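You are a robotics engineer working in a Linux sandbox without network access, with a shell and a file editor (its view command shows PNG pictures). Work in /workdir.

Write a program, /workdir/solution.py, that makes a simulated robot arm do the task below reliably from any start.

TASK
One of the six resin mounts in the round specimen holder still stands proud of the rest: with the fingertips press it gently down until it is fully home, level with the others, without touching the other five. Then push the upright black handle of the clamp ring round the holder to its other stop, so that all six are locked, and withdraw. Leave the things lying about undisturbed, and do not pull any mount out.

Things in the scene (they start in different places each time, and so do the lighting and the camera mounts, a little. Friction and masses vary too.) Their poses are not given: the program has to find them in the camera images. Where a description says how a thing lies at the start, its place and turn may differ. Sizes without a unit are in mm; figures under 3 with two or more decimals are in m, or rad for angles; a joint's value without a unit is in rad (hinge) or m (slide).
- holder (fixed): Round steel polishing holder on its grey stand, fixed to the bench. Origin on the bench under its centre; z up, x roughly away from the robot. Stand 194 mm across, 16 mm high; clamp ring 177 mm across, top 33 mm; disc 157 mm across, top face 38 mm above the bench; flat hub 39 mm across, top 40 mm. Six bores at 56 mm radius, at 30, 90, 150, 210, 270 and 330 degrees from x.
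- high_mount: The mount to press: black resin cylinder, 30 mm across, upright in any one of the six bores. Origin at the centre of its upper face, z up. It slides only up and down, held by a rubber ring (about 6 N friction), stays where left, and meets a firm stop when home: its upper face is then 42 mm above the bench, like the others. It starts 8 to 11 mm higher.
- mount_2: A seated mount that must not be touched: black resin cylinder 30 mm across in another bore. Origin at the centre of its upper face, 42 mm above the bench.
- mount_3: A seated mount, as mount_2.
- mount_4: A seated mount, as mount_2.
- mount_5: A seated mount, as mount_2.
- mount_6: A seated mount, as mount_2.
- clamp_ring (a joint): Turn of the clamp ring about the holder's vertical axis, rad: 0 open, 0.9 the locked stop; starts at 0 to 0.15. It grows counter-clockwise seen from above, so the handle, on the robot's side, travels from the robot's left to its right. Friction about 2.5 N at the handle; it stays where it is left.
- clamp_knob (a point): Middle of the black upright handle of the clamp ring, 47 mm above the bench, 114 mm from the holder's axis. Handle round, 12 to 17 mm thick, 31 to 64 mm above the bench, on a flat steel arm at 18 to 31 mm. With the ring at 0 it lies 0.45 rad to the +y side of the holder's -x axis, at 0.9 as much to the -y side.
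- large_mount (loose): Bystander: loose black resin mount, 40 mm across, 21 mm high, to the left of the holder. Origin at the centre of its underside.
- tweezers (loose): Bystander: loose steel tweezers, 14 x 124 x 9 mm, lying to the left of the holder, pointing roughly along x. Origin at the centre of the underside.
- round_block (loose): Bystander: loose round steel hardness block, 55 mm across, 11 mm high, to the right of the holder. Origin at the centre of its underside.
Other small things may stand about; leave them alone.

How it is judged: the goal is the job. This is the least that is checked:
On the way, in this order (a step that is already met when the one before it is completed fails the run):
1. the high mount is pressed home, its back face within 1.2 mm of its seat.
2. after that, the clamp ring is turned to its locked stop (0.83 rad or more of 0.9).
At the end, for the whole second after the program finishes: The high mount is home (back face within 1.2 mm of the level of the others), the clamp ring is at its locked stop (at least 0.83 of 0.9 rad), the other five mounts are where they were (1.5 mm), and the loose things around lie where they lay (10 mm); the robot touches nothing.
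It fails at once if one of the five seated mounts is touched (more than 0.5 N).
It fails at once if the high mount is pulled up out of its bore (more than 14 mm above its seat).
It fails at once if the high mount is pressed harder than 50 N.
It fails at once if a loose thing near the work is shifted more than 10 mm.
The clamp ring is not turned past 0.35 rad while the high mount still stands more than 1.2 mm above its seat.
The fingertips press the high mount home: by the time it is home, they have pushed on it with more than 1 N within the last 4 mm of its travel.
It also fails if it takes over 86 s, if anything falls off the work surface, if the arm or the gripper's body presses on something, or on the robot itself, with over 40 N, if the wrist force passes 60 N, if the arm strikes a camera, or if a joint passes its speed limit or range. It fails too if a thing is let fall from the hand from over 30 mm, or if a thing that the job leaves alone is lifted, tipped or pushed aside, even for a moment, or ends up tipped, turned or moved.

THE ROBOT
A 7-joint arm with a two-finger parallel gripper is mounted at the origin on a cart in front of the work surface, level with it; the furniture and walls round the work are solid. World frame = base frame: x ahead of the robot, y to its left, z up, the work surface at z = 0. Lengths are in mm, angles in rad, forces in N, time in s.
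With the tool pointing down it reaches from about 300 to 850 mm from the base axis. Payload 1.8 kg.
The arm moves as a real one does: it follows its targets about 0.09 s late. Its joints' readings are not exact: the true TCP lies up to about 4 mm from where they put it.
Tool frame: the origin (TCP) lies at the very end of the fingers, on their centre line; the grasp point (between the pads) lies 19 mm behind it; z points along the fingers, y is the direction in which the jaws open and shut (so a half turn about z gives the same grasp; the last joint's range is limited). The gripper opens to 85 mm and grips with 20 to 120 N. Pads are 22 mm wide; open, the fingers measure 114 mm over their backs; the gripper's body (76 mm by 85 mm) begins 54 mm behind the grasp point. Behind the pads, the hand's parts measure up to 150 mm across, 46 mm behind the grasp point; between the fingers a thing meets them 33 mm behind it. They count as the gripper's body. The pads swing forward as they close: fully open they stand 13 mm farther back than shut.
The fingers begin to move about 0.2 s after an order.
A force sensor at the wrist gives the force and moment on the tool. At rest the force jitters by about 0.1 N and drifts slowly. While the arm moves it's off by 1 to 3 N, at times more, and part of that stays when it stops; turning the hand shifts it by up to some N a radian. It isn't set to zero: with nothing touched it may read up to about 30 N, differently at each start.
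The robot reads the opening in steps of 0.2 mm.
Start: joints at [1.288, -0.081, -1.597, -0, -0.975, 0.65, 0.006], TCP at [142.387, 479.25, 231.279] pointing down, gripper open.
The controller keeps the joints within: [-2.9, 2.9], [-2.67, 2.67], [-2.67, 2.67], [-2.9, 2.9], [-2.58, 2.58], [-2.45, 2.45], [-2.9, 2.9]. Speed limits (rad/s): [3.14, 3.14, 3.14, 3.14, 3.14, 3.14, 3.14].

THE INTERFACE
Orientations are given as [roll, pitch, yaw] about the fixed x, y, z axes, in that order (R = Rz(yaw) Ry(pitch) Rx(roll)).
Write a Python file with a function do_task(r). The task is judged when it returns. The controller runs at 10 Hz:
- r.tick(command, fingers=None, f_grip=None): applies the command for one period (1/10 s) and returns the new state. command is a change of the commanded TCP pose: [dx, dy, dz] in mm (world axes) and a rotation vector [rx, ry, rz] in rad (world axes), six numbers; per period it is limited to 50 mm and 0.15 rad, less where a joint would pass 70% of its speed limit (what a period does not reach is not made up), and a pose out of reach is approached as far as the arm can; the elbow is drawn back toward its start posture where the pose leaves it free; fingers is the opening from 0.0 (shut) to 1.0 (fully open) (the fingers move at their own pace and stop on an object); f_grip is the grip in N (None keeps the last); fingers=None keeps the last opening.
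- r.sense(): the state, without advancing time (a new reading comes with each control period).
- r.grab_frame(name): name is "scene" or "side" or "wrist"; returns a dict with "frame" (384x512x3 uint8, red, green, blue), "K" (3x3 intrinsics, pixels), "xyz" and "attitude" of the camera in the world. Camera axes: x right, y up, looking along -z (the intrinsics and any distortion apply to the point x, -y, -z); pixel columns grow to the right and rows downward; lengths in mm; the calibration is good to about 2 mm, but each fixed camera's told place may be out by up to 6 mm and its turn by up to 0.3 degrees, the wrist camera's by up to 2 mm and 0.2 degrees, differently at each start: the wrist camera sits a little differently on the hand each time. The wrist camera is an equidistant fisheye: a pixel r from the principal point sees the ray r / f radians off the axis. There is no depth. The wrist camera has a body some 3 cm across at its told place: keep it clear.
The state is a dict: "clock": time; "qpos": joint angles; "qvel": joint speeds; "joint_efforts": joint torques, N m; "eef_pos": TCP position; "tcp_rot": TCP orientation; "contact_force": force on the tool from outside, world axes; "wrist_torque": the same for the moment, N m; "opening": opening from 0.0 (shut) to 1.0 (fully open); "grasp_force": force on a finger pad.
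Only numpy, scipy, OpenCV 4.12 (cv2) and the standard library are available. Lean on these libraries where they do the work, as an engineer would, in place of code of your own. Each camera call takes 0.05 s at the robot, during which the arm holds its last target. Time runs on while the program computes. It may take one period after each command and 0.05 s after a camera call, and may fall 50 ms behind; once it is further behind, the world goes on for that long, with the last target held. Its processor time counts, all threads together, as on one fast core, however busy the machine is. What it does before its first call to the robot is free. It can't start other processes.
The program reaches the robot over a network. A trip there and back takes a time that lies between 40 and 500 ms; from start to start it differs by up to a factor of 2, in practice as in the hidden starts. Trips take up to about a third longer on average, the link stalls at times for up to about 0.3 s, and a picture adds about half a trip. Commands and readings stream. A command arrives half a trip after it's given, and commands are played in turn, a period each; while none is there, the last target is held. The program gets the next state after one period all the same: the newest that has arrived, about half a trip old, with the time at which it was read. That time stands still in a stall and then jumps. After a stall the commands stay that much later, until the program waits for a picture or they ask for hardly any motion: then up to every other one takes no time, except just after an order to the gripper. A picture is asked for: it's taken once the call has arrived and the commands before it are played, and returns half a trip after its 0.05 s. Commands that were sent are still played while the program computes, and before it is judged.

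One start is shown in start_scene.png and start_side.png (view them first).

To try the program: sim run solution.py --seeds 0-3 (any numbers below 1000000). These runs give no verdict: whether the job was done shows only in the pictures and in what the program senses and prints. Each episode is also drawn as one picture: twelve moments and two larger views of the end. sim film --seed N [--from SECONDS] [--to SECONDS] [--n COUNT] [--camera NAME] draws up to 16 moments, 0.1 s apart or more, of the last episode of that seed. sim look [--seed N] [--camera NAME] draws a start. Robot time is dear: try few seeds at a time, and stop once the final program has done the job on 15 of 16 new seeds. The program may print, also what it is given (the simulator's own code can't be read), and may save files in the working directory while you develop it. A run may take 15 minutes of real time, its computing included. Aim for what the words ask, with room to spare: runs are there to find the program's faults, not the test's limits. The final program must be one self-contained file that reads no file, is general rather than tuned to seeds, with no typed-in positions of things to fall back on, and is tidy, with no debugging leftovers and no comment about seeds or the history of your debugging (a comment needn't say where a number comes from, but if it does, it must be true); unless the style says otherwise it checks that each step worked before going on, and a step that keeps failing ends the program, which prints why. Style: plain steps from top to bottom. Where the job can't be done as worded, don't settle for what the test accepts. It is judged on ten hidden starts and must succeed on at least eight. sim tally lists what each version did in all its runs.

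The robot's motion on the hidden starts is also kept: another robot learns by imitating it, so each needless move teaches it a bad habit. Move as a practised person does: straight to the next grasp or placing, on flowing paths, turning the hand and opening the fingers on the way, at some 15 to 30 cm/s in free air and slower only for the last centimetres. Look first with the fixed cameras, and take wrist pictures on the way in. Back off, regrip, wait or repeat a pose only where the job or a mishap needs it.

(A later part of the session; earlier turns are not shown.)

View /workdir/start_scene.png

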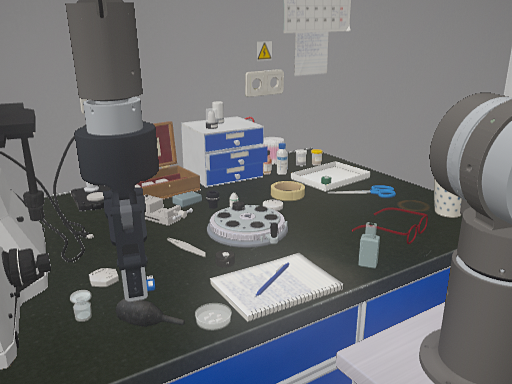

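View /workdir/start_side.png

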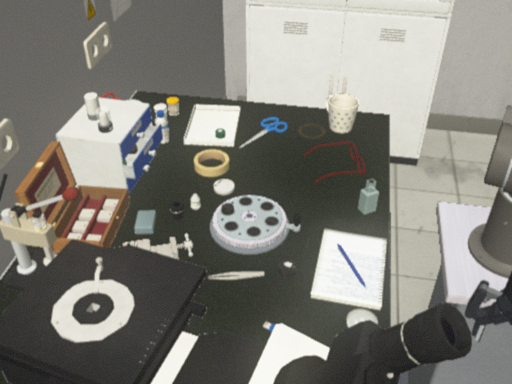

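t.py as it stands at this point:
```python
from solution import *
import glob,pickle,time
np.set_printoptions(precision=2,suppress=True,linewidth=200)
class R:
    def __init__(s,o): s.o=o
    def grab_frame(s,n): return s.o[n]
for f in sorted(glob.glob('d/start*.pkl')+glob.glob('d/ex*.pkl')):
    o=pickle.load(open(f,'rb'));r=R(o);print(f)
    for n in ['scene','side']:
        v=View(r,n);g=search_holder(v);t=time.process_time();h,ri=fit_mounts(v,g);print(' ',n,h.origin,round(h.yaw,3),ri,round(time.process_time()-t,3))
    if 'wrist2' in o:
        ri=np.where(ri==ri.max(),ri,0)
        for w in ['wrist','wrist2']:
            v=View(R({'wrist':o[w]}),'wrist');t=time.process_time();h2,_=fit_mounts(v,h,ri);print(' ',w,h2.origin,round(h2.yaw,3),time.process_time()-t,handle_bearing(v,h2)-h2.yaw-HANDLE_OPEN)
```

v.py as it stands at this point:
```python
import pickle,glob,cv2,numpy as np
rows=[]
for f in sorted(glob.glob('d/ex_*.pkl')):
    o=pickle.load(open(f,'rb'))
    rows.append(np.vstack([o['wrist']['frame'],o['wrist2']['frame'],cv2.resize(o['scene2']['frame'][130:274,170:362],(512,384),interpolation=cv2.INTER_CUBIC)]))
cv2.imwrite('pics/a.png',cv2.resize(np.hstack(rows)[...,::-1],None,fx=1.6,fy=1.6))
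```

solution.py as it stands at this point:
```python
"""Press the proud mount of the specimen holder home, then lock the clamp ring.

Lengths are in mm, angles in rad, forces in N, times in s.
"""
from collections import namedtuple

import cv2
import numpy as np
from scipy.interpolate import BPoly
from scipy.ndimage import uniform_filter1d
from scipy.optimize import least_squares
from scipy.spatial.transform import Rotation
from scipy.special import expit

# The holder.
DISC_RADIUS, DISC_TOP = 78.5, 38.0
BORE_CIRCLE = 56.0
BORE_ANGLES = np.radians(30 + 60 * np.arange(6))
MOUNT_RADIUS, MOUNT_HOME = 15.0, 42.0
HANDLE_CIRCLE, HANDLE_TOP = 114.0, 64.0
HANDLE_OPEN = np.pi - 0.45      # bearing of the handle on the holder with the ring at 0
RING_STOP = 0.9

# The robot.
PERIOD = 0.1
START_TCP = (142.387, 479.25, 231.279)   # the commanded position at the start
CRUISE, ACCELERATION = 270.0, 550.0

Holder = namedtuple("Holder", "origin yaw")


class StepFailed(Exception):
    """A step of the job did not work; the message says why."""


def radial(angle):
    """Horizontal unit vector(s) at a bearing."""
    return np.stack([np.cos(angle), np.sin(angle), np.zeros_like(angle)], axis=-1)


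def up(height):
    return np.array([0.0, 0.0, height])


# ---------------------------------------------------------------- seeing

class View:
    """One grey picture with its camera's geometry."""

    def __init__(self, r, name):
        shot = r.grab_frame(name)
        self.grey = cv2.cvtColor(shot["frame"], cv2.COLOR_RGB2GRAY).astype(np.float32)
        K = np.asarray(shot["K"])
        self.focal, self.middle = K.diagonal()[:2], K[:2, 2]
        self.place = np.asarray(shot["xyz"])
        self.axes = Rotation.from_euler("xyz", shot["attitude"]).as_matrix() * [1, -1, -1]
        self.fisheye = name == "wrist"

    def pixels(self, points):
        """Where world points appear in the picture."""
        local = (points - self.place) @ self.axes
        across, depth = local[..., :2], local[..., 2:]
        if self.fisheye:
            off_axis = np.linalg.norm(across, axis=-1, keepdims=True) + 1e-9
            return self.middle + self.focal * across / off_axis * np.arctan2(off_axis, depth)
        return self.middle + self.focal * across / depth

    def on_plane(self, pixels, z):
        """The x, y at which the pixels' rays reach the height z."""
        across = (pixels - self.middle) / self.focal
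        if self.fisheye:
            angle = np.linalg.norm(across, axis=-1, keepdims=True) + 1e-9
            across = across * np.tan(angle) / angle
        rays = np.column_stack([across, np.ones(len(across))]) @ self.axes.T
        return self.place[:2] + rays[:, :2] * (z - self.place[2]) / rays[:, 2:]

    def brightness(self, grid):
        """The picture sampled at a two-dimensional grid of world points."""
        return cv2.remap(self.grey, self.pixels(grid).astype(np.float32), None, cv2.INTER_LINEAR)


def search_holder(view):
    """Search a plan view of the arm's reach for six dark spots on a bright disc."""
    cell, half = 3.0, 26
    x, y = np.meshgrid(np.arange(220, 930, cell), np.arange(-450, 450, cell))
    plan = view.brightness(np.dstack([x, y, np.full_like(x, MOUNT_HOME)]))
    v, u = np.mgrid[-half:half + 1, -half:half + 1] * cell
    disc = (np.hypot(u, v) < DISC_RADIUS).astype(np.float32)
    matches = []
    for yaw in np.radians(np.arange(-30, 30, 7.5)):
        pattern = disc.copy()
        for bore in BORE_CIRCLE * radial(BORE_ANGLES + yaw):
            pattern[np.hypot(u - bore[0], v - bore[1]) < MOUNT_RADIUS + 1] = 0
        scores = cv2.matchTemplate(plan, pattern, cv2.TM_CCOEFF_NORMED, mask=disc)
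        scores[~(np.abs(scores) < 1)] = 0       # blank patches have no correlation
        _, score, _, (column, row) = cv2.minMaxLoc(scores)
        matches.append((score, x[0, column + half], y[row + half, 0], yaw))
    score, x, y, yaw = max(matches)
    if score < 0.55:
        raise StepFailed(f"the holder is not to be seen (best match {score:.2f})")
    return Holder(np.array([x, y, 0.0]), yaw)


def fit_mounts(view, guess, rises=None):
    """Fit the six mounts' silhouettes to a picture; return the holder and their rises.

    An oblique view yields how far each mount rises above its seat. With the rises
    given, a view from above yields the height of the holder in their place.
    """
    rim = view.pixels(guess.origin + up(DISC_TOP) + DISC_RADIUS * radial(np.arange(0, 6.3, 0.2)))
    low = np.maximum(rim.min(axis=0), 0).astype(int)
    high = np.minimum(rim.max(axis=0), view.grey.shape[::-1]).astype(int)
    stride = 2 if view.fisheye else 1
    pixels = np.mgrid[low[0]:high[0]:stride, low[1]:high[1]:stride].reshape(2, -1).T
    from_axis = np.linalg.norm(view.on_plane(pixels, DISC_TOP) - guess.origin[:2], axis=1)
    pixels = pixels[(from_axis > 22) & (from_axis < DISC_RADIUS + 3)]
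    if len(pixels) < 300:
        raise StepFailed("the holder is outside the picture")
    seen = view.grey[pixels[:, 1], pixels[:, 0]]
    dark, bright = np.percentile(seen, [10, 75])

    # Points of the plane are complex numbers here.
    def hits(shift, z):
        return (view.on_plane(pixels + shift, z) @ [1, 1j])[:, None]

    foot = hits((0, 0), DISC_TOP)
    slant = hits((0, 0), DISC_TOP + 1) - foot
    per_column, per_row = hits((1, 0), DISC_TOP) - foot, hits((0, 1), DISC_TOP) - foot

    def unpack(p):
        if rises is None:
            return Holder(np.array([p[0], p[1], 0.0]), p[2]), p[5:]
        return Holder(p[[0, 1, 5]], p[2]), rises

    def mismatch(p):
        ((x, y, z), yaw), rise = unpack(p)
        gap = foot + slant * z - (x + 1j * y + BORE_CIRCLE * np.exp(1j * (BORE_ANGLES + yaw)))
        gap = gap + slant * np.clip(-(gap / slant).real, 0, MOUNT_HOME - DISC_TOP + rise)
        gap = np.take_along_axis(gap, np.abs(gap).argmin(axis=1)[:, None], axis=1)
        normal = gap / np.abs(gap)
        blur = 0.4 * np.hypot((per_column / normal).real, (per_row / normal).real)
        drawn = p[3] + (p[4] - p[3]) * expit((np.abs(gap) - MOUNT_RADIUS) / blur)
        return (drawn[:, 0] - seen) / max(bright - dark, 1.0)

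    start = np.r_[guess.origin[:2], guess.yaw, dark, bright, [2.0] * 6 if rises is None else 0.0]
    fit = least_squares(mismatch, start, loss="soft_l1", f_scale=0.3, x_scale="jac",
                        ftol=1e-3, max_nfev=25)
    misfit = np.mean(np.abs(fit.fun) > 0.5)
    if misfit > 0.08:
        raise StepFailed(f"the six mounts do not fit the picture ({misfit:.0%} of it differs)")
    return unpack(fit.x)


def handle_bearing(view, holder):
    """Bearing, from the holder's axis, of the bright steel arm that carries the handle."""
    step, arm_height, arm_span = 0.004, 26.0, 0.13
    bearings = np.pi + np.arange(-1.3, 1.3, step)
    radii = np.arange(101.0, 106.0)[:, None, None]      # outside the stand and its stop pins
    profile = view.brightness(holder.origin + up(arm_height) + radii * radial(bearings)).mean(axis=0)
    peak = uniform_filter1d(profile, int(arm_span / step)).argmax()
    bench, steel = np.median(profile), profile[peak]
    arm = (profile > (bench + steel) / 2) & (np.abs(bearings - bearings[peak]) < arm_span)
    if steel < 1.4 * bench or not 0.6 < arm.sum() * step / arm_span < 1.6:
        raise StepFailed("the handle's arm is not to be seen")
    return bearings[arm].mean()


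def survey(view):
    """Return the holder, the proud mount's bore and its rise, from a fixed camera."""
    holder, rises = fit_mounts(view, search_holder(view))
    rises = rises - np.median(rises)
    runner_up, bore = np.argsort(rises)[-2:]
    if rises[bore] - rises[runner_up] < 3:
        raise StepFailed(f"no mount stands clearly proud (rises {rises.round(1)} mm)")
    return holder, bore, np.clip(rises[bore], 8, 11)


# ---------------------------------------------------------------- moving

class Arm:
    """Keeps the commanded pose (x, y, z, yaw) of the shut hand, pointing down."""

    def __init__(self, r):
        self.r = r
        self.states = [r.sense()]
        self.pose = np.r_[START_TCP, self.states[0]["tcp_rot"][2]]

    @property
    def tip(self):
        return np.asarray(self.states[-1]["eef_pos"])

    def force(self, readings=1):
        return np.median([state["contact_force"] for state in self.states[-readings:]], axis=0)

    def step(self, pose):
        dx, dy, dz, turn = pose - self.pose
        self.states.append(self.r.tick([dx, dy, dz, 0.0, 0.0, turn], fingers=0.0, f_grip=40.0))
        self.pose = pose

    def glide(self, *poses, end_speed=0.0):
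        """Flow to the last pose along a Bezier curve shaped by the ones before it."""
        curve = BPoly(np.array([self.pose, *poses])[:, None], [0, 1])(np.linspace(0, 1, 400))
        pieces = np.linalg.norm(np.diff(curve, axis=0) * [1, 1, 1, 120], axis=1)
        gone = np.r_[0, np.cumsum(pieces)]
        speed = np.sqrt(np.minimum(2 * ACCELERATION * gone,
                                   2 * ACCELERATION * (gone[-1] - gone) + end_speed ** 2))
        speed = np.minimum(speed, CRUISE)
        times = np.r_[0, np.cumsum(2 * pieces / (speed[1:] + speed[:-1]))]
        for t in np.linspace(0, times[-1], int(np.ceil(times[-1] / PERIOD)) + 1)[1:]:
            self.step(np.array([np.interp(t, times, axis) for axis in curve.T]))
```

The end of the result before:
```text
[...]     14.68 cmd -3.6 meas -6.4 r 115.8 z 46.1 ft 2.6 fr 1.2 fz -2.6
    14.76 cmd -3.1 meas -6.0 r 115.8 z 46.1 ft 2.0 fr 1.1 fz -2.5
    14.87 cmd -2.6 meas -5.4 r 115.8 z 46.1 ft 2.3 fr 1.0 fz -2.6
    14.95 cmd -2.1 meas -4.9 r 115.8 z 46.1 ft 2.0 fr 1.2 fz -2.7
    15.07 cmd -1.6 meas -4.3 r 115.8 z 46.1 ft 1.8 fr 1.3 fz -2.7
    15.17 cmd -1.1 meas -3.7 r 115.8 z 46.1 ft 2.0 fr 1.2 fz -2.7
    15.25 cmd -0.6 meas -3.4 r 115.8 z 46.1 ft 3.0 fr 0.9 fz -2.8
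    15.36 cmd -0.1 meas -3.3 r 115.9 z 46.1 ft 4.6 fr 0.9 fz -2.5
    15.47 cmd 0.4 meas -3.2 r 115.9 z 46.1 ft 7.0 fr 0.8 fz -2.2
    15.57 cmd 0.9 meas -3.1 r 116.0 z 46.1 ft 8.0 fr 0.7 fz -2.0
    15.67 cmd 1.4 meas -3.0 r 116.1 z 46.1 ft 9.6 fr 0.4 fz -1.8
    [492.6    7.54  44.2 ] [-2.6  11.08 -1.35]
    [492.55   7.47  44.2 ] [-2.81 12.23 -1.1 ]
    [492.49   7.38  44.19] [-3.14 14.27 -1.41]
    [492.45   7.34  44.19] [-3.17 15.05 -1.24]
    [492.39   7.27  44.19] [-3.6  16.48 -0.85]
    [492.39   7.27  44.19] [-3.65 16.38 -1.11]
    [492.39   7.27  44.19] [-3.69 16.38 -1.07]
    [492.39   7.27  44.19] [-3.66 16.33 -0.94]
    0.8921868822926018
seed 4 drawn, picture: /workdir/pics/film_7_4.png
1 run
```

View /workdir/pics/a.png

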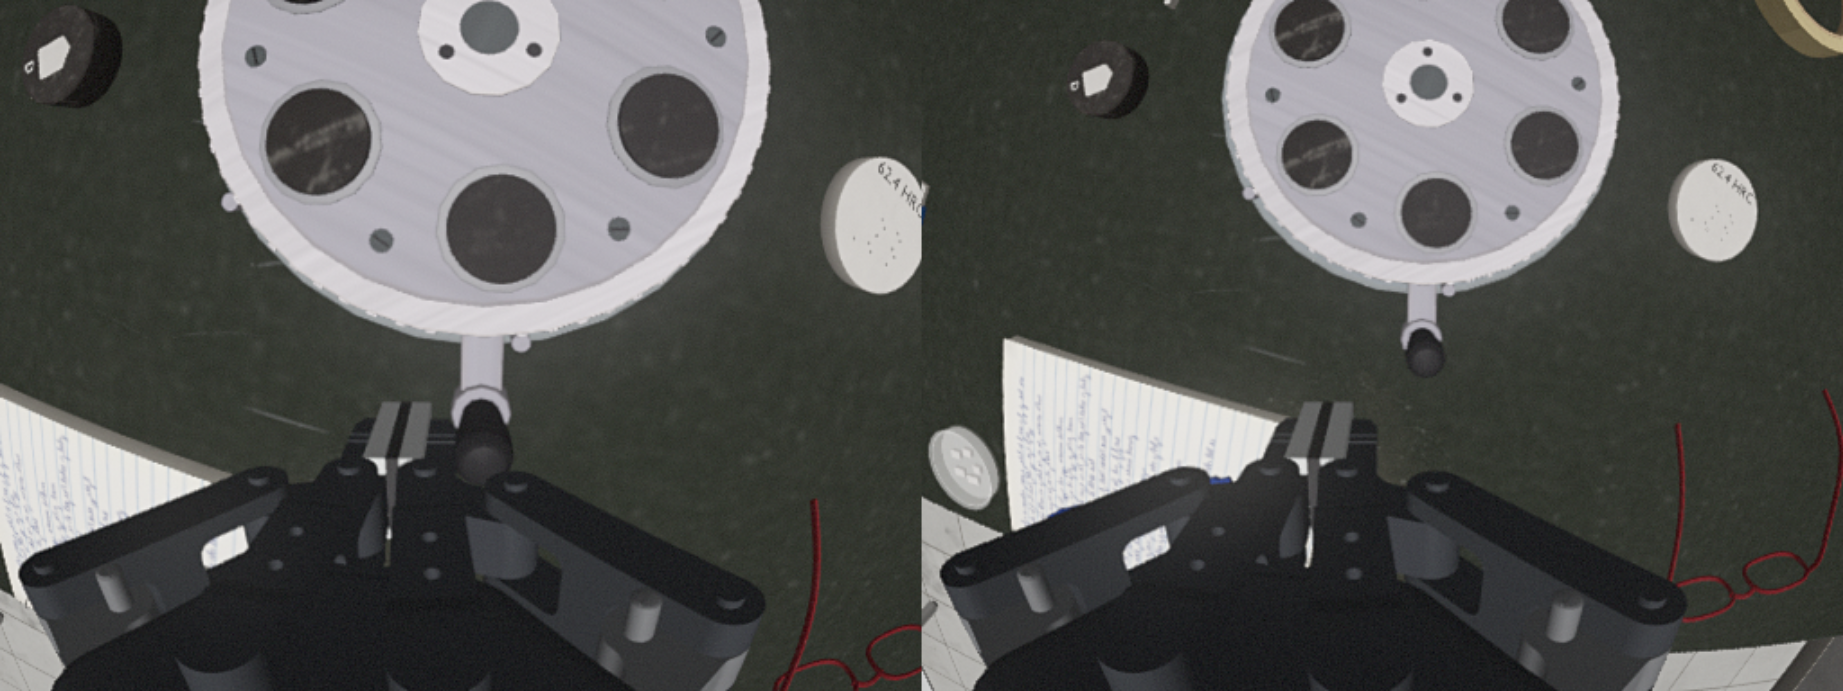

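```bash
cd /workdir
python3 - <<'E'
s=open('solution.py').read()
s=s[:s.index('# ---------------------------------------------------------------- moving')]
s=s.replace("HANDLE_CIRCLE, HANDLE_TOP = 114.0, 64.0","HANDLE_CIRCLE = 114.0")
s=s.replace("RING_STOP = 0.9\n","RING_START, RING_STOP = 0.075, 0.9      # middle of the start range, and the locked stop\n")
s=s.replace("HANDLE_OPEN = np.pi - 0.45      # bearing","HANDLE_OPEN = np.pi - 0.45              # bearing")
s=s.replace("231.279)   #","231.279)  #")
s=s.replace('''CRUISE, ACCELERATION = 270.0, 550.0
''','''
# The motion.
ACCELERATION = 500.0
FREE_SPEED, SWEEP_SPEED, MEET_SPEED, PRESS_SPEED, CREEP_SPEED = 270.0, 80.0, 40.0, 15.0, 3.5
LOOK_POSE = (-78.0, 55.0, 165.0, 0.2)   # from the holder: the wrist camera sees all of it
PUSH_HEIGHT = 46.0                      # of the fingertips, well above the handle's steel arm
PUSH_GAP = 22.0                         # TCP to the handle's axis when a finger's back touches it
''')
s=s.replace('''def up(height):
    return np.array([0.0, 0.0, height])
''','''def up(height):
    return np.array([0.0, 0.0, height])
''')
s+='''def survey_from_fixed_cameras(r):
    """Use the side camera, which sees the disc best, or failing that the scene camera."""
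    for name in ("side", "scene"):
        try:
            return survey(View(r, name))
        except StepFailed as reason:
            print(f"{name} camera: {reason}")
    raise StepFailed("neither fixed camera shows which mount to press")


def measure_from_wrist(r, guess, rises):
    """Return the holder as the hand finds it, and the turn of its clamp ring."""
    for _ in range(2):
        view = View(r, "wrist")
        try:
            holder, _ = fit_mounts(view, guess, rises)
            turn = ring_turn(view, holder)
        except StepFailed as reason:
            print(f"wrist camera: {reason}")
            continue
        # The bores repeat every 60 degrees; the handle tells which way the holder faces.
        sixths = np.pi / 3 * round((turn - RING_START) / (np.pi / 3))
        return Holder(holder.origin, holder.yaw + sixths), turn - sixths
    raise StepFailed("the wrist camera cannot measure the holder")


# ---------------------------------------------------------------- moving

def bezier(*poses):
    """A smooth path from the first pose to the last, shaped by those between."""
    return BPoly(np.array(poses)[:, None], [0, 1])(np.linspace(0, 1, 120))


def above(pose, height):
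    return pose + [0.0, 0.0, height, 0.0]


def behind_handle(holder, turn, clearance=0.0):
    """The pose that has a finger's back square to the handle, at this turn of the ring."""
    bearing = holder.yaw + HANDLE_OPEN + turn
    handle = holder.origin + HANDLE_CIRCLE * radial(bearing) + up(PUSH_HEIGHT)
    return np.r_[handle - (PUSH_GAP + clearance) * radial(bearing + np.pi / 2), bearing - np.pi]


class Arm:
    """Moves the shut hand, pointing down, through poses (x, y, z, yaw)."""

    def __init__(self, r):
        self.r = r
        self.states = [r.sense()]
        self.pose = np.r_[START_TCP, self.states[0]["tcp_rot"][2]]

    def tip(self, age=0):
        return np.asarray(self.states[-1 - age]["eef_pos"])

    def force(self, readings=1):
        return np.median([state["contact_force"] for state in self.states[-readings:]], axis=0)

    def step(self, pose):
        dx, dy, dz, turn = pose - self.pose
        state = self.r.tick([dx, dy, dz, 0.0, 0.0, turn], fingers=0.0, f_grip=40.0)
        self.pose = pose
        if state["clock"] > self.states[-1]["clock"]:
            self.states.append(state)

    def follow(self, *legs):
        """Run through consecutive (path, top speed) legs without stopping between them."""
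        path = np.vstack([self.pose] + [leg[1:] for leg, _ in legs])
        limit = np.concatenate([[0.0]] + [np.full(len(leg) - 1, speed) for leg, speed in legs])
        limit[-1] = 0.0
        pieces = np.linalg.norm(np.diff(path, axis=0) * [1, 1, 1, 100], axis=1)
        gone = np.r_[0, np.cumsum(pieces)]
        speed = np.sqrt((limit ** 2 + 2 * ACCELERATION * np.abs(gone - gone[:, None])).min(axis=1))
        times = np.r_[0, np.cumsum(2 * pieces / (speed[1:] + speed[:-1]))]
        for t in np.linspace(0, times[-1], int(np.ceil(times[-1] / PERIOD)) + 1)[1:]:
            self.step(np.array([np.interp(t, times, axis) for axis in path.T]))

    def creep_to_stop(self, direction, base_force, extra_force, reach):
        """Creep on until the fingertips stand still against extra_force; say if they did.

        The pace is slow because the readings come late, and the force grows meanwhile.
        """
        for _ in range(int(reach / (CREEP_SPEED * PERIOD))):
            self.step(self.pose + np.r_[direction, 0.0] * CREEP_SPEED * PERIOD)
            resistance = (base_force - self.force()) @ direction
            advance = (self.tip() - self.tip(age=2)) @ direction
            if resistance > extra_force and (advance < 0.3 or resistance > extra_force + 8):
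                return True
        return False


# ---------------------------------------------------------------- the job

def press_mount(arm, holder, bore, rise):
    """Come down on the proud mount and press until it meets its seat."""
    seat = holder.origin + BORE_CIRCLE * radial(holder.yaw + BORE_ANGLES[bore]) + up(MOUNT_HOME)
    home = np.r_[seat, behind_handle(holder, RING_START)[3]]
    hover = above(home, rise + 7)
    arm.follow((bezier(arm.pose, above(hover, 55), above(hover, 25), hover), FREE_SPEED),
               (bezier(hover, home), PRESS_SPEED))
    in_air = [state["contact_force"] for state in arm.states if state["eef_pos"][2] > hover[2] - 2]
    free_force = np.median(in_air[-5:], axis=0)
    for force in (11.0, 22.0):
        if not arm.creep_to_stop(up(-1.0), free_force, force, reach=12.0):
            raise StepFailed("the fingertips met no firm stop under the mount")
        height = arm.tip()[2] - seat[2]
        if abs(height) < 5.5:
            return
    raise StepFailed(f"the press stopped {height:+.1f} mm from the mount's seat")


def push_handle(arm, holder, turn):
    """Drop in behind the handle, sweep it to its stop and withdraw; say if the stop was felt."""
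    run_up, near = behind_handle(holder, turn, 30.0), behind_handle(holder, turn, 6.0)
    sweep = np.array([behind_handle(holder, t) for t in np.linspace(turn, RING_STOP, 60)])
    arm.follow((bezier(arm.pose, above(arm.pose, 60), above(run_up, 70), run_up, near), FREE_SPEED),
               (bezier(near, sweep[0]), MEET_SPEED),
               (sweep, SWEEP_SPEED))
    onward = radial(holder.yaw + HANDLE_OPEN + RING_STOP + np.pi / 2)
    felt_stop = arm.creep_to_stop(onward, arm.force(readings=7), 4.0, reach=10.0)
    clear = behind_handle(holder, RING_STOP, 10.0)
    arm.follow((bezier(arm.pose, clear, clear, above(clear, 85)), FREE_SPEED))
    return felt_stop


def lock_ring(r, arm, holder, turn):
    """Push the handle round, and see from above that it lies at the locked stop."""
    for _ in range(2):
        felt_stop = push_handle(arm, holder, turn)
        turn = ring_turn(View(r, "wrist"), holder)
        if turn > RING_STOP - (0.05 if felt_stop else 0.02):
            return turn
    raise StepFailed(f"the clamp ring stays at {turn:.2f} of {RING_STOP} rad")


def do_task(r):
    arm = Arm(r)
    try:
        # 1. Find the holder and its proud mount.
        holder, bore, rise = survey_from_fixed_cameras(r)

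        # 2. Move in, shutting the fingers, and measure the holder closely on the way.
        look = np.r_[holder.origin, 0.0] + LOOK_POSE
        arm.follow((bezier(arm.pose, above((arm.pose + look) / 2, 30), look), FREE_SPEED))
        holder, turn = measure_from_wrist(r, holder, rise * np.eye(6)[bore])

        # 3. Press the mount home.
        press_mount(arm, holder, bore, rise)

        # 4. Lock the clamp ring and withdraw.
        turn = lock_ring(r, arm, holder, turn)
        print(f"Done: the mount is home and the clamp ring stands at {turn:.2f} rad.")
    except StepFailed as reason:
        print(f"Stopped: {reason}.")
        if arm.pose[2] < 100:
            arm.follow((bezier(arm.pose, above(arm.pose, 85)), FREE_SPEED))
'''
s=s.replace("def handle_bearing(view, holder):\n    \"\"\"Bearing, from the holder's axis, of the bright steel arm that carries the handle.","def ring_turn(view, holder):\n    \"\"\"The clamp ring's turn, from the bright steel arm that carries its handle.")
s=s.replace("    return bearings[arm].mean()\n","    return bearings[arm].mean() - holder.yaw - HANDLE_OPEN\n")
open('solution.py','w').write(s)
E
cat > harness.py <<'E'

import pickle
_do=do_task;_pm=press_mount;_lr=lock_ring;_L={'ticks':[],'shots':[]}
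def press_mount(arm,h,b,rise):
    _L.update(origin=h.origin,yaw=h.yaw,bore=b,rise=rise,i0=len(_L['ticks']));return _pm(arm,h,b,rise)
def lock_ring(r,arm,h,t):
    _L.update(turn=t,i1=len(_L['ticks']));return _lr(r,arm,h,t)
class _R:
    def __init__(s,r): s.r=r
    def sense(s): return s.r.sense()
    def tick(s,c,**k):
        x=s.r.tick(c,**k);_L['ticks'].append((c,x));return x
    def grab_frame(s,n):
        x=s.r.grab_frame(n);_L['shots'].append((n,x));return x
def do_task(r):
    _do(_R(r))
    _L['end']={n:r.grab_frame(n) for n in('side','scene')}
    n='d/run_%d.pkl'%int(_L['end']['side']['xyz'][0]*1000);print(n)
    pickle.dump(_L,open(n,'wb'))
E
cat > an.py <<'E'
from solution import *
import sys,re,pickle
np.set_printoptions(precision=1,suppress=True,linewidth=200)
class R:
    def __init__(s,o): s.o=o
    def grab_frame(s,n): return s.o
ims=[]
for f in re.findall(r'd/run_\d+.pkl',open(sys.argv[1]).read()):
    L=pickle.load(open(f,'rb'))
    if 'i1' not in L: print(f,'incomplete');continue
    P=np.array([x['eef_pos'] for c,x in L['ticks']]);F=np.array([x['contact_force'] for c,x in L['ticks']]);T=np.array([x['clock'] for c,x in L['ticks']])
    Y=np.array([x['tcp_rot'][2] for c,x in L['ticks']])
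    C=np.cumsum([c[:3] for c,x in L['ticks']],0)+START_TCP
    o,yaw,i0,i1=L['origin'],L['yaw'],L['i0'],L['i1'];seats=o+56*radial(yaw+BORE_ANGLES)+up(42);seat=seats[L['bore']]
    z=P[:,2]-seat[2];k=np.where(z[:i1]>L['rise']+5)[0][-1];f0=np.median(F[k-4:k+1],0);fz=F[:,2]-f0[2]
    kt=k+np.argmax(fz[k:]>3)
    b=yaw+HANDLE_OPEN+L['turn'];hd=o+114*radial(b);d=hd-P
    dx=abs((d*radial(Y)).sum(1));dy=abs((d*radial(Y+np.pi/2)).sum(1));cl=np.hypot(np.maximum(dx-11,0),np.maximum(dy-14,0))-8.5
    j=i1+np.argmax(z[i1:i1+20]);j1=j+np.argmax(z[j:]<26);j2=j+np.argmax(z[j:]<8)
    oth=np.delete(seats,L['bore'],0);dm=np.hypot(np.maximum(np.linalg.norm(P[:,None,:2]-oth[:,:2],axis=2)-31,0),np.maximum(z,0)[:,None]).min()
    on=radial(yaw+HANDLE_OPEN+.9+np.pi/2);s=(P-behind_handle(Holder(o,yaw),.9)[:3])@on;ft=-(F-np.median(F[j:j2],0))@on
    h0=fit_mounts(View(R(L['shots'][0][1]),'side'),search_holder(View(R(L['shots'][0][1]),'side')))
    re_=fit_mounts(View(R(L['end']['side']),'side'),h0[0])[1]
    print(f[6:12],o,'yaw %.2f q %.2f b%d rise %.1f (2nd %.1f) | stop z %.1f travel %.1f fric %.1f Fmax %.0f after %.1f | clr mounts %.0f handle %.0f | ringstop %.1f Ft %.0f'%(yaw,L['turn'],L['bore'],h0[1].max()-np.median(h0[1]),np.sort(h0[1])[-2]-np.median(h0[1]),z[i1-1],z[kt]-z[i1-1],np.median(fz[kt:kt+5]),fz[kt:i1+8].max(),(re_-np.median(re_))[L['bore']],dm,cl[j1:j2+1].min(),s[j2:].max(),ft[j2:].max()))
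    if len(sys.argv)>2:
        for i in range(i0,len(P)): print('%.2f'%T[i],C[i]-seat,P[i]-seat,F[i]-f0,'%.1f %.1f'%(s[i],ft[i]))
    v=View(R(L['end']['scene']),'scene');u,w=v.pixels(o+up(40)).astype(int)
    ims.append(cv2.resize(L['end']['scene']['frame'][w-40:w+40,u-60:u+60,::-1],None,fx=4,fy=4,interpolation=cv2.INTER_CUBIC))
while len(ims)%4: ims.append(ims[0]*0)
cv2.imwrite('pics/a.png',np.vstack([np.hstack(ims[i:i+4]) for i in range(0,len(ims),4)]))
E
cat solution.py harness.py > dev.py; sim run dev.py --seeds 0-3 | tee log1; python3 an.py log1; grep -m1 d/run log1 > l; python3 an.py l v; python3 an.py log1 >/dev/null
```

View /workdir/pics/a.png

```text
seed 0: ran (16.31 s)
  peaks (forces smoothed over 0.04 s; joint_speed as a share of its limit): {'wrist_N': 19.77, 'joint_speed': 0.27}
  printed:
    Done: the mount is home and the clamp ring stands at 0.90 rad.
    d/run_414085.pkl
seed 1: ran (15.41 s, 0.05 s of it while the program computed)
  peaks (forces smoothed over 0.04 s; joint_speed as a share of its limit): {'wrist_N': 18.08, 'joint_speed': 0.23}
  printed:
    Done: the mount is home and the clamp ring stands at 0.90 rad.
    d/run_431667.pkl
seed 2: ran (15.47 s)
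  peaks (forces smoothed over 0.04 s; joint_speed as a share of its limit): {'wrist_N': 18.76, 'joint_speed': 0.25}
  printed:
    Done: the mount is home and the clamp ring stands at 0.89 rad.
    d/run_436746.pkl
seed 3: ran (16.44 s)
  peaks (forces smoothed over 0.04 s; joint_speed as a share of its limit): {'wrist_N': 19.4, 'joint_speed': 0.22}
  printed:
    Done: the mount is home and the clamp ring stands at 0.89 rad.
    d/run_413699.pkl
seed 0 drawn, picture: /workdir/pics/film_11_0.png
seed 1 drawn, picture: /workdir/pics/film_11_1.png
seed 2 drawn, picture: /workdir/pics/film_11_2.png
seed 3 drawn, picture: /workdir/pics/film_11_3.png
4 run
414085 [590.2 -54.5   1.1] yaw -0.21 q 0.14 b5 rise 9.8 (2nd 0.2) | stop z -1.6 travel 10.7 fric 5.5 Fmax 19 after -1.1 | clr mounts 22 handle 13 | ringstop -0.4 Ft 13
431667 [606.1  31.9   1.1] yaw 0.45 q 0.01 b1 rise 9.4 (2nd 0.4) | stop z -1.6 travel 9.3 fric 5.5 Fmax 18 after 0.3 | clr mounts 24 handle 10 | ringstop 0.8 Ft 7
436746 [566.7  -2.6   0. ] yaw -0.18 q 0.12 b5 rise 9.1 (2nd 0.3) | stop z -0.5 travel 9.4 fric 5.7 Fmax 18 after -0.7 | clr mounts 25 handle 12 | ringstop -1.1 Ft 11
413699 [604.9  36.4   0.6] yaw 0.14 q 0.03 b0 rise 9.7 (2nd 0.2) | stop z -1.2 travel 9.1 fric 5.7 Fmax 19 after -0.4 | clr mounts 23 handle 12 | ringstop -0.6 Ft 11
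414085 [590.2 -54.5   1.1] yaw -0.21 q 0.14 b5 rise 9.8 (2nd 0.2) | stop z -1.6 travel 10.7 fric 5.5 Fmax 19 after -1.1 | clr mounts 22 handle 13 | ringstop -0.4 Ft 13
4.07 [-121.1  106.6  121. ] [-123.6  108.8  122.2] [-0.6  1.6  0.3] -66.5 1.6
4.16 [-117.   102.9  119.3] [-123.4  108.9  122.2] [-0.3  1.5  0. ] -66.5 1.4
4.27 [-109.1   96.   116. ] [-123.5  108.8  121.9] [-0.1  1.4 -0.1] -66.4 1.2
4.34 [-98.1  86.3 111.2] [-123.5  108.9  121.9] [-0.3  1.6 -0.4] -66.5 1.5
4.47 [-84.   73.9 104.7] [-123.5  108.6  121.9] [-0.5  1.5 -0.5] -66.2 1.5
4.57 [-67.4  59.3  96.4] [-121.2  107.1  121.5] [-0.1  1.4 -0.2] -64.2 1.3
4.67 [-50.5  44.5  87. ] [-116.9  103.2  119.6] [-1.   1.4 -0.1] -59.5 1.4
4.77 [-34.1  30.   76.2] [-109.9   97.1  116.7] [-1.3  0.5  0.3] -51.8 0.7
4.83 [-18.9  16.7  63.6] [-103.2   91.3  113.7] [-0.2  1.4 -0.2] -44.6 1.3
4.97 [-7.9  6.9 50.1] [-84.7  74.8 104.9] [-0.5  0.6 -0.2] -24.2 0.6
5.07 [-1.8  1.6 36.3] [-69.6  61.6  97.2] [-0.1  0.2 -1. ] -7.9 0.1
5.15 [-0.2  0.1 25.1] [-55.8  49.1  88.9] [-2.2  0.2 -0.8] 7.5 0.6
5.25 [-0.   0.  18.3] [-39.3  34.3  78.1] [-0.4 -1.4  0.6] 25.7 -1.4
5.36 [ 0. -0. 16.] [-22.5  19.3  64.6] [-0.   0.4  0.6] 44.2 0.2
5.47 [ 0.  -0.  14.5] [-9.9  7.6 49.2] [-0.4 -0.1  0.2] 58.6 -0.1
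5.57 [ 0.  -0.  13.1] [-4.9  1.7 35.1] [-0.5 -0.8  0.4] 65.5 -0.8
5.67 [ 0.  -0.  11.6] [-2.8 -0.1 23.6] [ 0.1 -0.  -0.7] 67.8 -0.2
5.77 [ 0.  -0.  10.1] [ 1.9 -0.5 20.8] [0.1 0.1 0. ] 69.3 -0.1
5.87 [ 0.  -0.   8.6] [ 2.9 -0.9 19.5] [ 0.  -0.1  0.3] 69.8 -0.2
5.96 [ 0.  -0.   7.2] [ 1.7 -0.5 17.3] [-0.2  0.   0. ] 69.2 -0.1
6.07 [ 0.  -0.   5.7] [ 1.  -0.5 14.8] [-0.3  0.5 -0. ] 69.1 0.4
6.17 [ 0.  -0.   4.2] [ 0.5 -0.4 12.5] [-0.4  0.2  0.3] 68.9 0.1
6.26 [ 0.  -0.   2.7] [ 0.3 -0.4 10.9] [-0.5 -0.1 -0.2] 68.8 -0.1
6.37 [ 0.  -0.   1.2] [ 0.1 -0.4  9.1] [-0.6  0.1  4.7] 68.7 0.1
6.46 [ 0. -0.  0.] [ 0.2 -0.4  8.9] [-2.   0.3  5.8] 68.7 0.6
6.57 [ 0.  -0.  -0.3] [ 0.2 -0.4  7.1] [-2.2  0.1  5.5] 68.7 0.5
6.67 [ 0.  -0.  -0.7] [ 0.2 -0.4  5.4] [-1.9  0.7  5.8] 68.7 1.0
6.78 [ 0. -0. -1.] [ 0.2 -0.4  4. ] [-2.1  0.6  5.5] 68.7 0.9
6.85 [ 0.  -0.  -1.4] [ 0.2 -0.4  2.8] [-1.7  0.6  5.6] 68.7 0.9
6.97 [ 0.  -0.  -1.7] [ 0.1 -0.4  1.3] [-2.   0.4  5.7] 68.7 0.8
7.07 [ 0.  -0.  -2.1] [ 0.1 -0.4  0.6] [-1.9  0.4  5.2] 68.7 0.7
7.17 [ 0.  -0.  -2.4] [ 0.2 -0.4  0.4] [-2.1  0.7  5.4] 68.7 1.0
7.27 [ 0.  -0.  -2.8] [ 0.1 -0.4  0. ] [-1.9  0.8  5.2] 68.7 1.1
7.37 [ 0.  -0.  -3.1] [ 0.1 -0.4 -0.3] [-1.8  0.5  5.2] 68.7 0.8
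7.47 [ 0.  -0.  -3.5] [ 0.2 -0.4 -0.7] [-1.6  0.2  5.1] 68.7 0.5
7.53 [ 0.  -0.  -3.8] [ 0.1 -0.4 -0.9] [-1.4  0.5  5.2] 68.7 0.7
7.63 [ 0.  -0.  -4.2] [ 0.1 -0.4 -1.2] [-1.4  0.6  5.2] 68.7 0.8
7.76 [ 0.  -0.  -4.5] [ 0.1 -0.4 -1.6] [-1.5  0.9  6.2] 68.7 1.1
7.86 [ 0.  -0.  -4.9] [ 0.2 -0.4 -1.6] [-1.9  0.9  7.5] 68.7 1.2
7.96 [ 0.  -0.  -5.2] [ 0.2 -0.4 -1.6] [-2.3  1.   9.3] 68.7 1.3
8.07 [ 0.  -0.  -5.6] [ 0.2 -0.4 -1.6] [-2.6  1.2 10.9] 68.7 1.6
8.18 [ 0.  -0.  -5.9] [ 0.2 -0.4 -1.6] [-3.   1.2 12.5] 68.7 1.8
8.25 [-0.1  0.1 -3.4] [ 0.2 -0.4 -1.6] [-3.4  1.1 13.7] 68.7 1.8
8.37 [-1.2  1.4  3.8] [ 0.2 -0.4 -1.6] [-3.8  1.2 15.3] 68.7 1.9
8.47 [-5.3  6.5 14.4] [ 0.2 -0.4 -1.6] [-4.3  1.3 16.9] 68.7 2.2
8.54 [-13.8  17.   25.4] [ 0.2 -0.4 -1.7] [-4.4  1.4 18. ] 68.7 2.3
8.68 [-26.7  32.6  35. ] [ 0.2 -0.4 -1.7] [-4.8  1.4 19.2] 68.7 2.4
8.74 [-43.   52.5  41.7] [ 0.2 -0.4 -1.7] [-4.8  1.4 19.3] 68.7 2.4
8.87 [-60.3  73.   44.2] [ 0.3 -0.4 -1.2] [ 1.  -0.  -1.4] 68.7 -0.4
8.94 [-77.8  93.4  42.4] [-4.   1.6  4.1] [-2.  -1.1 -1.4] 65.8 -0.7
9.06 [-94.6 111.6  35.9] [-9.9 12.1 20.8] [-0.6 -0.6  0.7] 54.2 -0.6
9.17 [-108.1  123.7   25.5] [-23.3  28.1  32.9] [ 0.  -0.6  0. ] 35.5 -0.8
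9.24 [-117.5  127.6   13.5] [-34.6  42.5  38.8] [-0.   0.1 -0.1] 18.9 -0.1
9.37 [-123.2  123.6    5.4] [-55.3  68.6  44.6] [-0.5  0.2  0.3] -11.3 0.1
9.45 [-126.2  118.7    4. ] [-69.6  85.9  44.3] [0.1 0.2 1.1] -31.5 0.0
9.54 [-128.3  115.2    4. ] [-85.1 103.6  40.2] [ 0.1  0.2 -0.6] -52.4 0.1
9.66 [-130.7  111.9    4. ] [-102.4  120.5   29.6] [ 0.3 -0.1  0.7] -72.8 -0.3
9.76 [-134.4  107.2    4. ] [-113.9  126.5   17.6] [ 0.4  0.5 -0.3] -81.4 0.2
9.87 [-137.9  102.3    4. ] [-121.9  125.4    8. ] [-0.4 -0.1 -0.5] -82.1 -0.1
9.97 [-141.1   97.2    4. ] [-126.9  121.     3.5] [-1.6  0.1 -0.8] -79.1 0.3
10.07 [-144.1   91.9    4. ] [-126.5  117.2    4.4] [ 0.1  0.7 -0.2] -75.3 0.5
10.16 [-146.8   86.5    4. ] [-127.1  114.     5. ] [ 0.1  3.7 -0.3] -72.4 3.4
10.27 [-149.2   80.9    4. ] [-130.7  109.7    5. ] [-0.6  2.5 -0.3] -69.0 2.5
10.36 [-151.3   75.2    4. ] [-134.   105.3    5.1] [ 0.   2.5 -0.1] -65.5 2.3
10.47 [-153.1   69.4    4. ] [-138.1   99.3    5. ] [0.4 3.3 0.1] -60.6 3.0
10.57 [-154.6   63.6    4. ] [-140.9   94.4    5. ] [ 0.2  2.6 -0. ] -56.5 2.4
10.62 [-155.8   57.6    4. ] [-142.6   91.3    5. ] [0.4 2.7 0.1] -53.9 2.4
10.76 [-156.7   51.6    4. ] [-146.1   83.9    5. ] [-0.8  2.7  0.5] -47.5 2.7
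10.87 [-157.3   45.6    4. ] [-148.6   77.8    5. ] [-0.8  2.8 -0.2] -42.2 2.8
10.97 [-157.6   39.5    4. ] [-150.6   72.     5. ] [ 0.3  3.5 -0.4] -37.0 3.2
11.04 [-157.5   34.2    4. ] [-151.8   67.6    5. ] [0.  2.9 0.2] -33.0 2.7
11.12 [-157.5   32.3    4. ] [-153.    62.7    5.1] [-0.6  3.2 -0. ] -28.5 3.1
11.26 [-157.4   32.     4. ] [-154.5   54.7    5. ] [-0.8  3.1  0.1] -21.1 3.0
11.34 [-157.3   31.6    4. ] [-155.1   49.7    5. ] [-0.8  4.  -0.3] -16.4 4.0
11.46 [-157.2   31.3    4. ] [-155.7   42.6    5. ] [ 0.5  3.3 -0.8] -9.6 3.0
11.57 [-157.1   30.9    4. ] [-156.    36.1    5.1] [ 1.1  3.7 -0.2] -3.4 3.2
11.64 [-157.    30.6    4. ] [-156.1   33.8    5.2] [0.8 3.2 0.8] -1.1 2.8
11.76 [-157.    30.2    4. ] [-156.2   33.3    5.2] [1.4 6.9 0.3] -0.7 6.2
11.85 [-156.9   29.9    4. ] [-156.2   33.3    5.2] [1.6 7.7 0.3] -0.7 7.0
11.97 [-156.8   29.6    4. ] [-156.2   33.2    5.2] [ 1.9  8.9 -0. ] -0.6 8.1
12.07 [-157.3   31.8    4. ] [-156.2   33.2    5.2] [2.1 9.6 0.2] -0.6 8.7
12.15 [-158.8   37.8    6.4] [-156.2   33.1    5.1] [ 2.1 10.7  1.7] -0.5 9.8
12.26 [-159.5   40.8   17.2] [-156.2   33.1    5.1] [ 1.9 12.   2.6] -0.5 11.1
12.37 [-159.7   41.7   33.1] [-156.2   33.     5.1] [ 2.1 13.1  3.4] -0.4 12.1
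12.47 [-159.8   41.9   52.5] [-156.2   33.     5. ] [ 2.2 14.1  4. ] -0.4 13.1
12.54 [-159.8   42.    68.5] [-156.2   33.     5.1] [ 2.3 13.8  3.8] -0.4 12.7
12.65 [-159.8   42.    79.9] [-156.3   33.6    5.3] [ 1.7  3.4 -0.4] -1.0 2.8
12.78 [-159.8   42.    86.7] [-160.6   38.1   12.5] [ 0.2  1.7 -1. ] -6.4 1.5
12.86 [-159.8   42.    89. ] [-164.1   40.1   22.9] [-1.5  1.2 -1.5] -9.2 1.4
```

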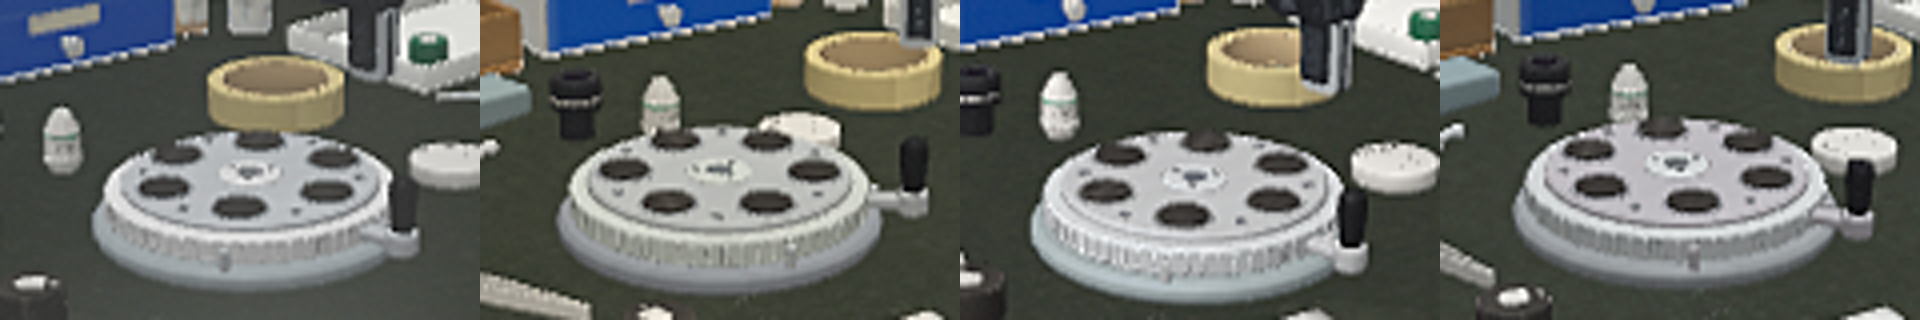

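```bash
cd /workdir
python3 - <<'E'
s=open('solution.py').read()
s=s.replace("def measure_from_wrist(r, guess, rises):","def measure_from_wrist(r, yaw, rises):")
s=s.replace("holder, _ = fit_mounts(view, guess, rises)","holder, _ = fit_mounts(view, Holder(search_holder(view).origin, yaw), rises)")
s=s.replace("measure_from_wrist(r, holder, rise","measure_from_wrist(r, holder.yaw, rise")
s=s.replace("(bezier(hover, home), PRESS_SPEED)","(bezier(hover, above(home, -ARM_GIVE)), PRESS_SPEED)")
s=s.replace("PUSH_HEIGHT = 46.0 ","ARM_GIVE = 1.3                          # how far the arm yields to the mount's friction\nPUSH_HEIGHT = 46.0 ")
open('solution.py','w').write(s)
E
cat > t.py <<'E'
from solution import *
import glob,pickle
np.set_printoptions(precision=2,suppress=True,linewidth=200)
class R:
    def __init__(s,o,g,n): s.o=o;s.g=g;s.n=n
    def grab_frame(s,n):
        x=dict([x for m,x in s.o if m==n][0]);x['frame']=np.clip(x['frame']*s.g+np.random.randn(384,512,3)*s.n,0,255).astype(np.uint8);return x
for f in sorted(glob.glob('d/run*.pkl')):
    L=pickle.load(open(f,'rb'))
    for g,n in [(1.,0),(.45,6),(1.6,10)]:
        r=R(L['shots'],g,n);h,b,ri=survey_from_fixed_cameras(r);h,t=measure_from_wrist(r,h.yaw,ri*np.eye(6)[b])
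        print(f,g,b==L['bore'],h.origin-L['origin'],round(h.yaw-L['yaw'],3),round(t-L['turn'],3))
E
python3 t.py && cat solution.py harness.py > dev.py && sim run dev.py --seeds 100-107 > log2; grep -v -e printed -e d/run log2; python3 an.py log2
```

View /workdir/pics/a.png

```text
d/run_413699.pkl 1.0 True [-0.    0.02 -0.12] -0.0 0.0
d/run_413699.pkl 0.45 True [ 0.01  0.01 -0.21] -0.001 0.001
d/run_413699.pkl 1.6 True [ 0.06 -0.08 -0.97] -0.001 0.003
d/run_414085.pkl 1.0 True [-0.01  0.02 -0.14] 0.0 0.002
d/run_414085.pkl 0.45 True [ 0.01 -0.01 -0.28] 0.0 0.002
d/run_414085.pkl 1.6 True [ 0.05 -0.15 -0.67] 0.001 0.001
d/run_431667.pkl 1.0 True [-0.01  0.02 -0.15] -0.0 0.0
d/run_431667.pkl 0.45 True [-0.01  0.01 -0.23] -0.001 0.001
d/run_431667.pkl 1.6 True [ 0.04 -0.14 -1.13] 0.0 0.002
d/run_436746.pkl 1.0 True [-0.02  0.07  0.17] -0.0 0.0
d/run_436746.pkl 0.45 True [-0.01  0.04  0.11] -0.0 0.0
d/run_436746.pkl 1.6 True [-0.   -0.1  -0.46] 0.0 -0.0
seed 100: ran (15.51 s, 0.1 s of it while the program computed)
  peaks (forces smoothed over 0.04 s; joint_speed as a share of its limit): {'wrist_N': 19.38, 'joint_speed': 0.25}
    Done: the mount is home and the clamp ring stands at 0.90 rad.
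seed 101: ran (15.32 s, 0.05 s of it while the program computed)
  peaks (forces smoothed over 0.04 s; joint_speed as a share of its limit): {'wrist_N': 17.92, 'joint_speed': 0.23}
    Done: the mount is home and the clamp ring stands at 0.90 rad.
seed 102: ran (13.64 s, 0.1 s of it while the program computed)
  peaks (forces smoothed over 0.04 s; joint_speed as a share of its limit): {'wrist_N': 20.61, 'joint_speed': 0.42}
    Done: the mount is home and the clamp ring stands at 0.89 rad.
seed 103: ran (14.75 s, 0.05 s of it while the program computed)
  peaks (forces smoothed over 0.04 s; joint_speed as a share of its limit): {'wrist_N': 18.84, 'joint_speed': 0.31}
    Done: the mount is home and the clamp ring stands at 0.90 rad.
seed 104: ran (15.67 s, 0.05 s of it while the program computed)
  peaks (forces smoothed over 0.04 s; joint_speed as a share of its limit): {'wrist_N': 18.4, 'joint_speed': 0.25}
    Done: the mount is home and the clamp ring stands at 0.90 rad.
seed 105: ran (14.86 s, 0.06 s of it while the program computed)
  peaks (forces smoothed over 0.04 s; joint_speed as a share of its limit): {'wrist_N': 19.5, 'joint_speed': 0.21}
    Done: the mount is home and the clamp ring stands at 0.89 rad.
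seed 106: ran (14.99 s, 0.05 s of it while the program computed)
  peaks (forces smoothed over 0.04 s; joint_speed as a share of its limit): {'wrist_N': 18.38, 'joint_speed': 0.4}
    Done: the mount is home and the clamp ring stands at 0.89 rad.
seed 107: ran (14.31 s, 0.1 s of it while the program computed)
  peaks (forces smoothed over 0.04 s; joint_speed as a share of its limit): {'wrist_N': 19.45, 'joint_speed': 0.25}
    Done: the mount is home and the clamp ring stands at 0.89 rad.
seed 100 drawn, picture: /workdir/pics/film_19_100.png
seed 101 drawn, picture: /workdir/pics/film_19_101.png
seed 102 drawn, picture: /workdir/pics/film_19_102.png
seed 103 drawn, picture: /workdir/pics/film_19_103.png
seed 104 drawn, picture: /workdir/pics/film_19_104.png
seed 105 drawn, picture: /workdir/pics/film_19_105.png
seed 106 drawn, picture: /workdir/pics/film_19_106.png
seed 107 drawn, picture: /workdir/pics/film_19_107.png
8 run
421672 [561.9  20.1   0.6] yaw 0.03 q 0.08 b0 rise 9.5 (2nd 0.4) | stop z -1.1 travel 9.5 fric 6.3 Fmax 19 after 0.1 | clr mounts 22 handle 8 | ringstop -0.7 Ft 10
444939 [602.7  90.    0.6] yaw 0.21 q 0.07 b0 rise 8.8 (2nd 0.1) | stop z -1.2 travel 9.1 fric 5.7 Fmax 17 after -0.0 | clr mounts 22 handle 12 | ringstop -0.8 Ft 11
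450294 [609.8 -24.4  -1.7] yaw -0.34 q 0.09 b3 rise 8.3 (2nd 0.2) | stop z 1.2 travel 8.4 fric 5.6 Fmax 20 after 0.0 | clr mounts 25 handle 8 | ringstop -0.8 Ft 10
434922 [599.2 -84.1  -0. ] yaw -0.12 q 0.04 b3 rise 9.7 (2nd 0.3) | stop z -0.5 travel 9.9 fric 5.9 Fmax 19 after -0.1 | clr mounts 24 handle 8 | ringstop -1.7 Ft 11
442841 [613.5  68.5   1.5] yaw 0.40 q 0.09 b0 rise 8.7 (2nd 0.2) | stop z -2.1 travel 8.9 fric 5.6 Fmax 18 after -0.1 | clr mounts 21 handle 10 | ringstop 0.1 Ft 8
434454 [589.   75.7  -0.4] yaw 0.17 q 0.04 b5 rise 8.0 (2nd 0.2) | stop z -0.2 travel 8.4 fric 5.5 Fmax 19 after -0.1 | clr mounts 23 handle 12 | ringstop -2.9 Ft 13
438829 [579.6 -59.5   0.9] yaw -0.07 q 0.04 b2 rise 10.4 (2nd 0.1) | stop z -1.4 travel 10.7 fric 6.3 Fmax 19 after -0.2 | clr mounts 25 handle 7 | ringstop -0.7 Ft 11
429370 [555.5 -58.5  -0.7] yaw 0.18 q 0.02 b1 rise 7.8 (2nd 0.3) | stop z 0.3 travel 8.3 fric 6.0 Fmax 19 after -0.4 | clr mounts 25 handle 9 | ringstop -1.8 Ft 8
```

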